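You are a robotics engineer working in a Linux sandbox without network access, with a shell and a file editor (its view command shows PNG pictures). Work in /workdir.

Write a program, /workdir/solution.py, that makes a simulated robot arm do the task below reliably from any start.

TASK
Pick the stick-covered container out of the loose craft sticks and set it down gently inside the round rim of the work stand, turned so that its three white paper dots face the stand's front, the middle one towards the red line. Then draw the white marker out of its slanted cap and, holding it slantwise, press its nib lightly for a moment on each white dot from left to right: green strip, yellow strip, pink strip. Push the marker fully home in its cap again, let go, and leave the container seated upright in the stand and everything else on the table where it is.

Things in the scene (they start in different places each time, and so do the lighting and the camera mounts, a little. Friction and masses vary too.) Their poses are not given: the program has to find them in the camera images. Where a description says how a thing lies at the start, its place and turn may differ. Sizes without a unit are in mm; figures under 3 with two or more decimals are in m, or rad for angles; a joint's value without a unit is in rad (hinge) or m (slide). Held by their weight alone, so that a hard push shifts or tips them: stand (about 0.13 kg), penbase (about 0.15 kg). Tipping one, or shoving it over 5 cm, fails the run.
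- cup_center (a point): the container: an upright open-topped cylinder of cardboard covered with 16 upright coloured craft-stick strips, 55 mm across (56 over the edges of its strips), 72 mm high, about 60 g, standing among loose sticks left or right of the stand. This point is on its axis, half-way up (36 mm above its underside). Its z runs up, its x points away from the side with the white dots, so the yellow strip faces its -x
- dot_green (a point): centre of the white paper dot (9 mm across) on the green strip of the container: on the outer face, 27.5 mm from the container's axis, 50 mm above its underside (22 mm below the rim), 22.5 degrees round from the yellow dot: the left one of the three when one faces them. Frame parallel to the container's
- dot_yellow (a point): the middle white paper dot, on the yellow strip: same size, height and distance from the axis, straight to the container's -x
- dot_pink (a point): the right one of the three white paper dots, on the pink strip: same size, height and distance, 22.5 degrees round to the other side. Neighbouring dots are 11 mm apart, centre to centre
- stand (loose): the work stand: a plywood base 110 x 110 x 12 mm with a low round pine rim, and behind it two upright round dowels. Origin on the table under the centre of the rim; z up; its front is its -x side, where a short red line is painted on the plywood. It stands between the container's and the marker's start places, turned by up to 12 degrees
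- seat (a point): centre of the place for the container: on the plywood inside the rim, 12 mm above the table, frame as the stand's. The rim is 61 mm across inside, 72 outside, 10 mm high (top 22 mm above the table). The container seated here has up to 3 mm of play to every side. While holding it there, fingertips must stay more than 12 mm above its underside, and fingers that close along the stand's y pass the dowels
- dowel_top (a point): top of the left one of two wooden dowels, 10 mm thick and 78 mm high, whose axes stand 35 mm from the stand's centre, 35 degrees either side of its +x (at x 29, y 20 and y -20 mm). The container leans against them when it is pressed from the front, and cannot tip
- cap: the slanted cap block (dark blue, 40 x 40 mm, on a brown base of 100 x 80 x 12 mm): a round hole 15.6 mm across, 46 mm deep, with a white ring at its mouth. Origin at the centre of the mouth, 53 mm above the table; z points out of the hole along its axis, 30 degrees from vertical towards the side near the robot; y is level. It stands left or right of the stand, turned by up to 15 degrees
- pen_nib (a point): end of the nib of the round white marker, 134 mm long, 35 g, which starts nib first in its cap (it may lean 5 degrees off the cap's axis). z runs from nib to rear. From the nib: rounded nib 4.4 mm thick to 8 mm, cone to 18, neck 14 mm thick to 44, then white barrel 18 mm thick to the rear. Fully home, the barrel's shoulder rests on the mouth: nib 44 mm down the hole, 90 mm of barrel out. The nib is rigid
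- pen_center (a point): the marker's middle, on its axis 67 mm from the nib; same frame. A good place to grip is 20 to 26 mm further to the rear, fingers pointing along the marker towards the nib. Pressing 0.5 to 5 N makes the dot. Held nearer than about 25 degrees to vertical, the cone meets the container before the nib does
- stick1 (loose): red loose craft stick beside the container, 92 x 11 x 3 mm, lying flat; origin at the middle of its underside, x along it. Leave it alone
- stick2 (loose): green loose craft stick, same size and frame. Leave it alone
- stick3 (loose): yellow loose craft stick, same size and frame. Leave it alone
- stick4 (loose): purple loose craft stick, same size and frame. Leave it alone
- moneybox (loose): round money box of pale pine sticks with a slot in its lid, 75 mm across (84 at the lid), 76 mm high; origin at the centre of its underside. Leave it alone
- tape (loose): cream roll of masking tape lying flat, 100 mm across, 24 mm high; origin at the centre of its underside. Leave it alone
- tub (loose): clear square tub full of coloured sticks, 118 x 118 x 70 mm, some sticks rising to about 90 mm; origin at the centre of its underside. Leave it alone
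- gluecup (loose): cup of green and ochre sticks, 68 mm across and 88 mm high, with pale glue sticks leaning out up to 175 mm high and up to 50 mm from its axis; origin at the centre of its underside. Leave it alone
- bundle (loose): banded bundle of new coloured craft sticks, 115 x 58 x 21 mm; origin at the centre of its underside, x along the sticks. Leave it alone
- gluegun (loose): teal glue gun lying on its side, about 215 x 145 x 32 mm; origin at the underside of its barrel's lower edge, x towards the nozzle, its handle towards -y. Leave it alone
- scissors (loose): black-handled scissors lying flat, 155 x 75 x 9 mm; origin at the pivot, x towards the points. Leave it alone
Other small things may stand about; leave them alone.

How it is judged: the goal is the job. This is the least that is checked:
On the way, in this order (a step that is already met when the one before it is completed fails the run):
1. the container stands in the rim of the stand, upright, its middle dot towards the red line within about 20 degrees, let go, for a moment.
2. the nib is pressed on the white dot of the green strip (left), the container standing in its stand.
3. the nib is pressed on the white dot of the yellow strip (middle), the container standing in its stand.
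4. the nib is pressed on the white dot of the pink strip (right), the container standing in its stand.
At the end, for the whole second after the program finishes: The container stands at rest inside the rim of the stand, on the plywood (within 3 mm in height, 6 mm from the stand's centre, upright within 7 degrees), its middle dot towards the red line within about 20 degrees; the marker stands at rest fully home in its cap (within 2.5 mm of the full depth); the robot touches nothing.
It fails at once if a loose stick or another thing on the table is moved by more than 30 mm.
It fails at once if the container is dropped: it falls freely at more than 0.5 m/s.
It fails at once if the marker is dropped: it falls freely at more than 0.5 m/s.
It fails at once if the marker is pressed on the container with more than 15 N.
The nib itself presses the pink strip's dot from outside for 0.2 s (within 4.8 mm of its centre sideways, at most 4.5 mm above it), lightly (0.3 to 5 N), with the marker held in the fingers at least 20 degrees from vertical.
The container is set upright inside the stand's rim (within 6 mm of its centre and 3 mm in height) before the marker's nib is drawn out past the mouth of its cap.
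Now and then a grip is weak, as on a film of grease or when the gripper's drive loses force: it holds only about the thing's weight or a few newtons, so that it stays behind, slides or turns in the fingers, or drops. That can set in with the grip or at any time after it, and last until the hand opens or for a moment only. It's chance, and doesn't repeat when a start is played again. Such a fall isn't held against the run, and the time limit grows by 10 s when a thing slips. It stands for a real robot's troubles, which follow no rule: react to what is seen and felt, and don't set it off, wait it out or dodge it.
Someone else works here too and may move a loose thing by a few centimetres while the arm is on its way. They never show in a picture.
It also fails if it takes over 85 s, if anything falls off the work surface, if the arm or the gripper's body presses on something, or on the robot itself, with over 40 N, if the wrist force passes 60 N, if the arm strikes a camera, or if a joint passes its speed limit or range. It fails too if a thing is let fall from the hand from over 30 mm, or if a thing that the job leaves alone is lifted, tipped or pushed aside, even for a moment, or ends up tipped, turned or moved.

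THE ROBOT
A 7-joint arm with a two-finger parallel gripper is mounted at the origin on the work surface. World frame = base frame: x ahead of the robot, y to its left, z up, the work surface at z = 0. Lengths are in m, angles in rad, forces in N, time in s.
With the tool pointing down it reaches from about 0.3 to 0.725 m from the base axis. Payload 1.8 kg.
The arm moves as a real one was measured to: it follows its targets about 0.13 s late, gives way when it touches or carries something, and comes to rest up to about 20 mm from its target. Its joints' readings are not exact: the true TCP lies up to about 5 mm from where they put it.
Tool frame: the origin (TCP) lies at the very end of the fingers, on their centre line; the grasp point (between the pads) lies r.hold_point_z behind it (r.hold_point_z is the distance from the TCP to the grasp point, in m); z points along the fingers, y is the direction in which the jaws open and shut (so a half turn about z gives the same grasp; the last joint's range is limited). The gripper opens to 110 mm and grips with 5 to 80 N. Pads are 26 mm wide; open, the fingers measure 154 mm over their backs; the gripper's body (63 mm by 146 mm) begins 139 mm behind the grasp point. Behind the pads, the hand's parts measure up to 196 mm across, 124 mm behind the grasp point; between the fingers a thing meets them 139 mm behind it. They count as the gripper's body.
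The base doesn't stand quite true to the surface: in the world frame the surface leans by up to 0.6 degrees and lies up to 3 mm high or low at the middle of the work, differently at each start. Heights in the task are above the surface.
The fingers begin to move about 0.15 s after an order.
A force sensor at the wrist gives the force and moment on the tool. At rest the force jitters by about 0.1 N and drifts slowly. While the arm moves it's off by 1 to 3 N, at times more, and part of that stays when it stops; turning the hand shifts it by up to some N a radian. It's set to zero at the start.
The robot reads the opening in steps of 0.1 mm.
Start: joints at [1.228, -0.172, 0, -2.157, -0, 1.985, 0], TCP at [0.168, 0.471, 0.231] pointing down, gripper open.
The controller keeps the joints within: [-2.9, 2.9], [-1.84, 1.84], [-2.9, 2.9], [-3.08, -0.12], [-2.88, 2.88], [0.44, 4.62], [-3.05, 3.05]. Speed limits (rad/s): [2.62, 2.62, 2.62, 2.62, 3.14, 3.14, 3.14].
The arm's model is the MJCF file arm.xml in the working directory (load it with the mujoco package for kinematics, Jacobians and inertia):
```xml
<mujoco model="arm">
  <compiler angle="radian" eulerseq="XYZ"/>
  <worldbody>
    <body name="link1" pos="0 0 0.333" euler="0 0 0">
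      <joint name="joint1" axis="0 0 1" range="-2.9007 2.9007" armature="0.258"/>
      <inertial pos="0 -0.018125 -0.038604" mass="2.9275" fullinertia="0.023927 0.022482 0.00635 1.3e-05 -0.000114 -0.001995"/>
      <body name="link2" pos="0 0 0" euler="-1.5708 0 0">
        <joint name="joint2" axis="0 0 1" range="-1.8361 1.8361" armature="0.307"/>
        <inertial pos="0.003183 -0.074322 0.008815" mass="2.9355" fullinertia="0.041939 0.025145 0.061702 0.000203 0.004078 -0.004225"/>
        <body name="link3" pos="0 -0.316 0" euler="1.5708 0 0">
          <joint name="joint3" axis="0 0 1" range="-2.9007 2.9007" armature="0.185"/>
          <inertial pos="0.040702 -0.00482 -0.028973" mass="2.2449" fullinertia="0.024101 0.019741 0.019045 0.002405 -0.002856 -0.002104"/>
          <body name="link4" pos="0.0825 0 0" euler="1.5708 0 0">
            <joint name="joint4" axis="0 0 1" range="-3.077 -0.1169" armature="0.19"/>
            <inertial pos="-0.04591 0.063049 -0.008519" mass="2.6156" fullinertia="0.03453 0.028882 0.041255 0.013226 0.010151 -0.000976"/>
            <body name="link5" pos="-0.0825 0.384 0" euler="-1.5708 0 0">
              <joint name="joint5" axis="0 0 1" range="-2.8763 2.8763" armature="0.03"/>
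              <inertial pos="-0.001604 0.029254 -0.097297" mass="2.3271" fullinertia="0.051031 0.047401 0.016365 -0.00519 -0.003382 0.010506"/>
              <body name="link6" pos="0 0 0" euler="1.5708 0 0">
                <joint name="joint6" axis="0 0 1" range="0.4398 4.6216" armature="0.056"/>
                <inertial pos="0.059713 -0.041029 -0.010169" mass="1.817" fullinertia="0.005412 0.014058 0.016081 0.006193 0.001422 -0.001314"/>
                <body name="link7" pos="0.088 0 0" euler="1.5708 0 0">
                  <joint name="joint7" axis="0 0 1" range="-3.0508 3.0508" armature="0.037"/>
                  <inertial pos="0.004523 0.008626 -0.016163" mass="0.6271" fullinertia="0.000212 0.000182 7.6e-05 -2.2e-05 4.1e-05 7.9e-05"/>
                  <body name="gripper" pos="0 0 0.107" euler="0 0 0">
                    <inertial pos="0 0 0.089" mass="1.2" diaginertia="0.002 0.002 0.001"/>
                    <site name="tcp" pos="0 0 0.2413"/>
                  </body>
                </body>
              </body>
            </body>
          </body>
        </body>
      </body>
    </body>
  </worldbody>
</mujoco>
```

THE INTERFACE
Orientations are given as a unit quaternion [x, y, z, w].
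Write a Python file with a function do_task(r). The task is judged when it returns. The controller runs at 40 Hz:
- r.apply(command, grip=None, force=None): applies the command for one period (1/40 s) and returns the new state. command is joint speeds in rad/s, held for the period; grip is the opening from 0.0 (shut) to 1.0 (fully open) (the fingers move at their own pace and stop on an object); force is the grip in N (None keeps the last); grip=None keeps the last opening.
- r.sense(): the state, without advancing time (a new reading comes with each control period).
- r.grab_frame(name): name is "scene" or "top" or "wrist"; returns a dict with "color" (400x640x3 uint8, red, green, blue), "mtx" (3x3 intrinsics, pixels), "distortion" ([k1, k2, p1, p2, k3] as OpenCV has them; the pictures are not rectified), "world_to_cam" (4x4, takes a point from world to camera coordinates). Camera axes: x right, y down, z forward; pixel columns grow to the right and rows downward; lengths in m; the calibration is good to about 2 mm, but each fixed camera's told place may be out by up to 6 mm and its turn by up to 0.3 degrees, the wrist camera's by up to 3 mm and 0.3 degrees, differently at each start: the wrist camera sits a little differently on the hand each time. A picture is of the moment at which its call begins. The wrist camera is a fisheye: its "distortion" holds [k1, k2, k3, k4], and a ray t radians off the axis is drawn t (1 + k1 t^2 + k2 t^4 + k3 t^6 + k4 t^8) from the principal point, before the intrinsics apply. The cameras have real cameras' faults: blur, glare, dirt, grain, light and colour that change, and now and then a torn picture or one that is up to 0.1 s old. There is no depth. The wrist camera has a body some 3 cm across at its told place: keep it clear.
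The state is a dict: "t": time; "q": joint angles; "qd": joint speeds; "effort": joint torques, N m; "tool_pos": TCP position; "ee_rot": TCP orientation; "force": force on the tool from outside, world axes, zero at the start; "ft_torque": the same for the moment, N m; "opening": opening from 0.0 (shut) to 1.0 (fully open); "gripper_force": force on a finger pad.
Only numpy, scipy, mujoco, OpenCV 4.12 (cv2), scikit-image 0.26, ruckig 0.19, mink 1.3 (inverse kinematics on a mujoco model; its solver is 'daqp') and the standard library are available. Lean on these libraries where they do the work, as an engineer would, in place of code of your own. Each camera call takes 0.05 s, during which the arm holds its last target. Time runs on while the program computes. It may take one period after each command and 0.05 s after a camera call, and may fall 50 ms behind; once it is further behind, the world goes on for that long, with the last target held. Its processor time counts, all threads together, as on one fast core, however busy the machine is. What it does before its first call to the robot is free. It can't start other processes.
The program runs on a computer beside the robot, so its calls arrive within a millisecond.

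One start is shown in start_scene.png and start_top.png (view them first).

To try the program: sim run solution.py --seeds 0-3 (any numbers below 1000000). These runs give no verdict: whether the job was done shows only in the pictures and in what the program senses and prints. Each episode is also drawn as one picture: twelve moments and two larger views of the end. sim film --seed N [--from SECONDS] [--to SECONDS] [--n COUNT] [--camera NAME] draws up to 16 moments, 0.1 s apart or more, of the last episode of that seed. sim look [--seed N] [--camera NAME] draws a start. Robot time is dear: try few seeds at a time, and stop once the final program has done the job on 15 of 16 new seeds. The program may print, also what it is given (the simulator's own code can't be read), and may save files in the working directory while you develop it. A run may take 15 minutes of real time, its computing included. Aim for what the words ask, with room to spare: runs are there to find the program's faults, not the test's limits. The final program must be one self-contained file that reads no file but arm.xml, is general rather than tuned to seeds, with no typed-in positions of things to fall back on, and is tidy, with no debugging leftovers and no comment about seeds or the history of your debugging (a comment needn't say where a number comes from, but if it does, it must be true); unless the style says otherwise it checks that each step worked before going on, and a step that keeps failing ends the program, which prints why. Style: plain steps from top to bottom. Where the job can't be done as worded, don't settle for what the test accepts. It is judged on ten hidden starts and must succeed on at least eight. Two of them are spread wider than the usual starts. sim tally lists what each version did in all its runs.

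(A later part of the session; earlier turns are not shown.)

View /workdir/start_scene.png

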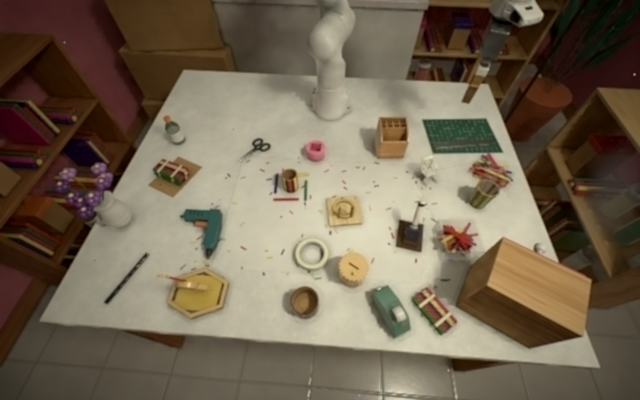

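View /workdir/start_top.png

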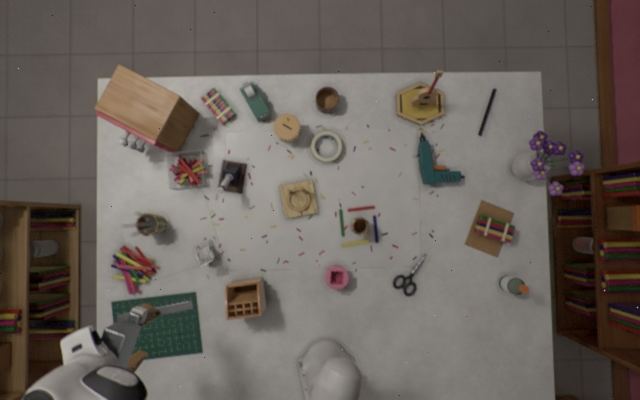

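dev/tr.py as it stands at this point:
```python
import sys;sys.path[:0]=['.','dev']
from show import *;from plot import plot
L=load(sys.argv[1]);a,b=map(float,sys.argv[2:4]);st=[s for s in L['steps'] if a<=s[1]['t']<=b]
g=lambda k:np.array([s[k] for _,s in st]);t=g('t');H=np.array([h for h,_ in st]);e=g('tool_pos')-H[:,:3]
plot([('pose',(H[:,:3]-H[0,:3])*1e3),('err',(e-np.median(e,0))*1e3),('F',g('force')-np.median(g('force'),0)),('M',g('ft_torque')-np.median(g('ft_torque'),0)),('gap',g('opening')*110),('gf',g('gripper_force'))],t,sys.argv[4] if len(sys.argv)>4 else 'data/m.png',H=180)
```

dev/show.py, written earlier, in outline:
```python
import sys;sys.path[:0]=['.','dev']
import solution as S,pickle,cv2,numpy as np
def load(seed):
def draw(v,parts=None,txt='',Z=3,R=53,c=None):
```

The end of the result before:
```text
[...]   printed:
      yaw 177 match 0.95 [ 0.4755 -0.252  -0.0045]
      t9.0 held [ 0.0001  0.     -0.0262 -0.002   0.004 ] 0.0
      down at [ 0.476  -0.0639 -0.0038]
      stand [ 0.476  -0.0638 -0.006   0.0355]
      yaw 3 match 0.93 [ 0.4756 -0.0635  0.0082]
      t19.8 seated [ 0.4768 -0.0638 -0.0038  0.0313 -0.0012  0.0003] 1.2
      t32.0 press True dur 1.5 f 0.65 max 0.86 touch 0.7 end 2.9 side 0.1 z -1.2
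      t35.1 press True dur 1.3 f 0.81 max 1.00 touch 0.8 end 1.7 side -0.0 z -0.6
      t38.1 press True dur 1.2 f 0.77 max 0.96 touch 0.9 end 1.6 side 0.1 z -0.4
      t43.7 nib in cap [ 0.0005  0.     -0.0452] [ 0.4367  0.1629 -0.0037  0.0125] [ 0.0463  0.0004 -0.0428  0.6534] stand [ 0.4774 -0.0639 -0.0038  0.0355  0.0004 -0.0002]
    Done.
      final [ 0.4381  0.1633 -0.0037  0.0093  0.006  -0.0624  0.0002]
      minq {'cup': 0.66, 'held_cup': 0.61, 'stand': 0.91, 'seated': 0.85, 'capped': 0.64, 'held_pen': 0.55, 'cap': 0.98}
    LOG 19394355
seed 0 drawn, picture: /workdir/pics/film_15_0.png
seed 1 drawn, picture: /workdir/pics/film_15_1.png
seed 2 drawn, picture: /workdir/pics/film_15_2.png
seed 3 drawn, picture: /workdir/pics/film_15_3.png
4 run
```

```bash
cd /workdir; python dev/tr.py 0 25 48
```

View /workdir/data/m.png

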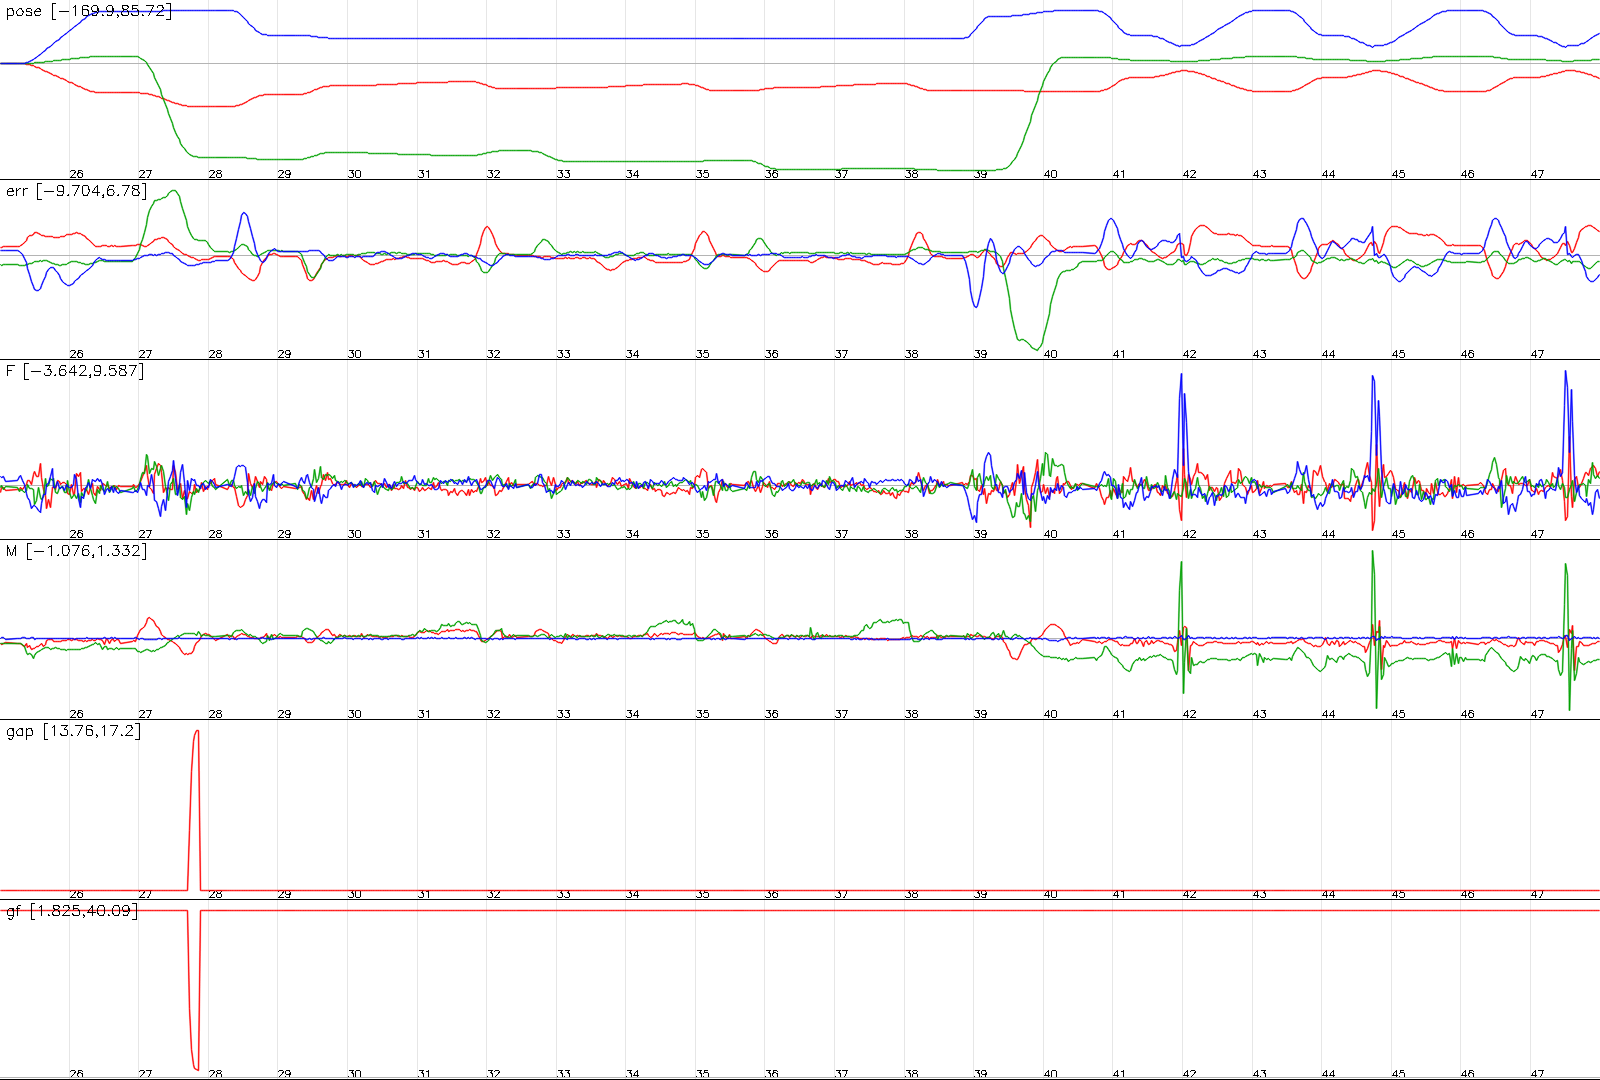

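```bash
cd /workdir; python - <<'E'
import sys;sys.path[:0]=['.','dev']
from show import *
for sd in (0,2):
  L=load(sd);print(sd)
  for f in L['fits']:
    if f['model']=='held_pen_model': print(f['views'],f['start'],f['p'],round(f['q'],2))
    if f['model'] in('capped_model','cap_model'): print('      cap',f['views'],f['p'],round(f['q'],2))
E
python dev/show.py 0 13 23
```

View /workdir/data/m.png

```text
0
      cap [10] [ 0.5648  0.2606  0.0024 -0.2338 -0.0013 -0.0537 -0.    ] 0.6
      cap [11] [ 0.5638  0.2609  0.0023 -0.239   0.0124 -0.045  -0.0002] 0.74
      cap [10, 11] [ 0.5641  0.2608  0.0023 -0.2378  0.0074 -0.0443 -0.    ] 0.67
      cap [12] [ 0.5646  0.2612  0.0023 -0.239   0.0115 -0.0585 -0.0001] 0.7
      cap [13] [ 0.5639  0.2609  0.0023 -0.2396  0.0146 -0.0611 -0.0004] 0.66
      cap [14] [ 0.5638  0.2611  0.0023 -0.2418  0.0297 -0.0679 -0.0006] 0.82
[15] [ 0.0473  0.     -0.0422  0.6727] [ 0.0469  0.0003 -0.0424  0.671 ] 0.63
[16] [ 0.0469  0.0003 -0.0424  0.671 ] [ 0.0457  0.0005 -0.0423  0.6718] 0.62
[17] [ 0.0457  0.0005 -0.0423  0.6718] [ 0.0459  0.0006 -0.0423  0.6718] 0.58
[18] [ 0.0459  0.0006 -0.0423  0.6718] [ 0.0454  0.0005 -0.0422  0.6723] 0.58
[19] [ 0.0454  0.0005 -0.0422  0.6723] [ 0.0453  0.0006 -0.0422  0.6723] 0.54
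[20] [ 0.0453  0.0006 -0.0422  0.6723] [ 0.0454  0.0005 -0.0421  0.6723] 0.57
[21] [ 0.0454  0.0005 -0.0421  0.6723] [ 0.0453  0.0005 -0.0421  0.672 ] 0.58
      cap [21] [ 0.564   0.2617  0.0023 -0.2418] 0.94
[22] [ 0.0453  0.0005 -0.0421  0.672 ] [ 0.0456  0.0005 -0.0421  0.6719] 0.6
      cap [22] [ 0.5638  0.2621  0.0023 -0.2449] 0.99
[23] [ 0.0456  0.0005 -0.0421  0.6719] [ 0.0455  0.0005 -0.042   0.6716] 0.6
      cap [23] [ 0.5639  0.2623  0.0024 -0.2477] 0.94
[24] [ 0.0455  0.0005 -0.042   0.6716] [ 0.0454  0.0005 -0.042   0.6711] 0.59
      cap [24] [ 0.5641  0.2625  0.0024 -0.2497] 0.94
2
      cap [10] [ 0.5283  0.2206 -0.0017 -0.1719  0.0064 -0.0514 -0.0001] 0.74
      cap [11] [ 0.5268  0.2209 -0.0017 -0.1711  0.0083 -0.0568 -0.0001] 0.78
      cap [10, 11] [ 0.5276  0.2208 -0.0021 -0.1698  0.0047 -0.0553 -0.0002] 0.73
      cap [12] [ 0.5272  0.2216 -0.0021 -0.1731  0.0078 -0.0632 -0.0003] 0.76
      cap [13] [ 0.5271  0.2219 -0.0021 -0.172   0.0097 -0.071  -0.0004] 0.67
      cap [14] [ 0.5269  0.2219 -0.0021 -0.1722  0.0302 -0.0722 -0.0005] 0.83
[15] [ 0.0475  0.     -0.0419  0.6719] [ 0.0463 -0.0004 -0.0418  0.6706] 0.65
[16] [ 0.0463 -0.0004 -0.0418  0.6706] [ 0.0468 -0.0004 -0.042   0.6665] 0.58
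[17] [ 0.0468 -0.0004 -0.042   0.6665] [ 0.0466 -0.0004 -0.0422  0.6638] 0.61
[18] [ 0.0466 -0.0004 -0.0422  0.6638] [ 0.0463 -0.0005 -0.0423  0.6609] 0.65
[19] [ 0.0463 -0.0005 -0.0423  0.6609] [ 0.0461 -0.0005 -0.0425  0.6583] 0.66
[20] [ 0.0461 -0.0005 -0.0425  0.6583] [ 0.046  -0.0004 -0.0426  0.6567] 0.64
[21] [ 0.046  -0.0004 -0.0426  0.6567] [ 0.0456 -0.0005 -0.0425  0.6561] 0.67
      cap [21] [ 0.5268  0.2214 -0.0021 -0.1687] 1.0
      cap [22] [ 0.5288  0.2214 -0.0021 -0.1736  0.0421 -0.0941  0.0003] 0.72
      cap [22] [ 0.5289  0.2214 -0.0021 -0.175   0.0437 -0.0941  0.0008] 0.73
```

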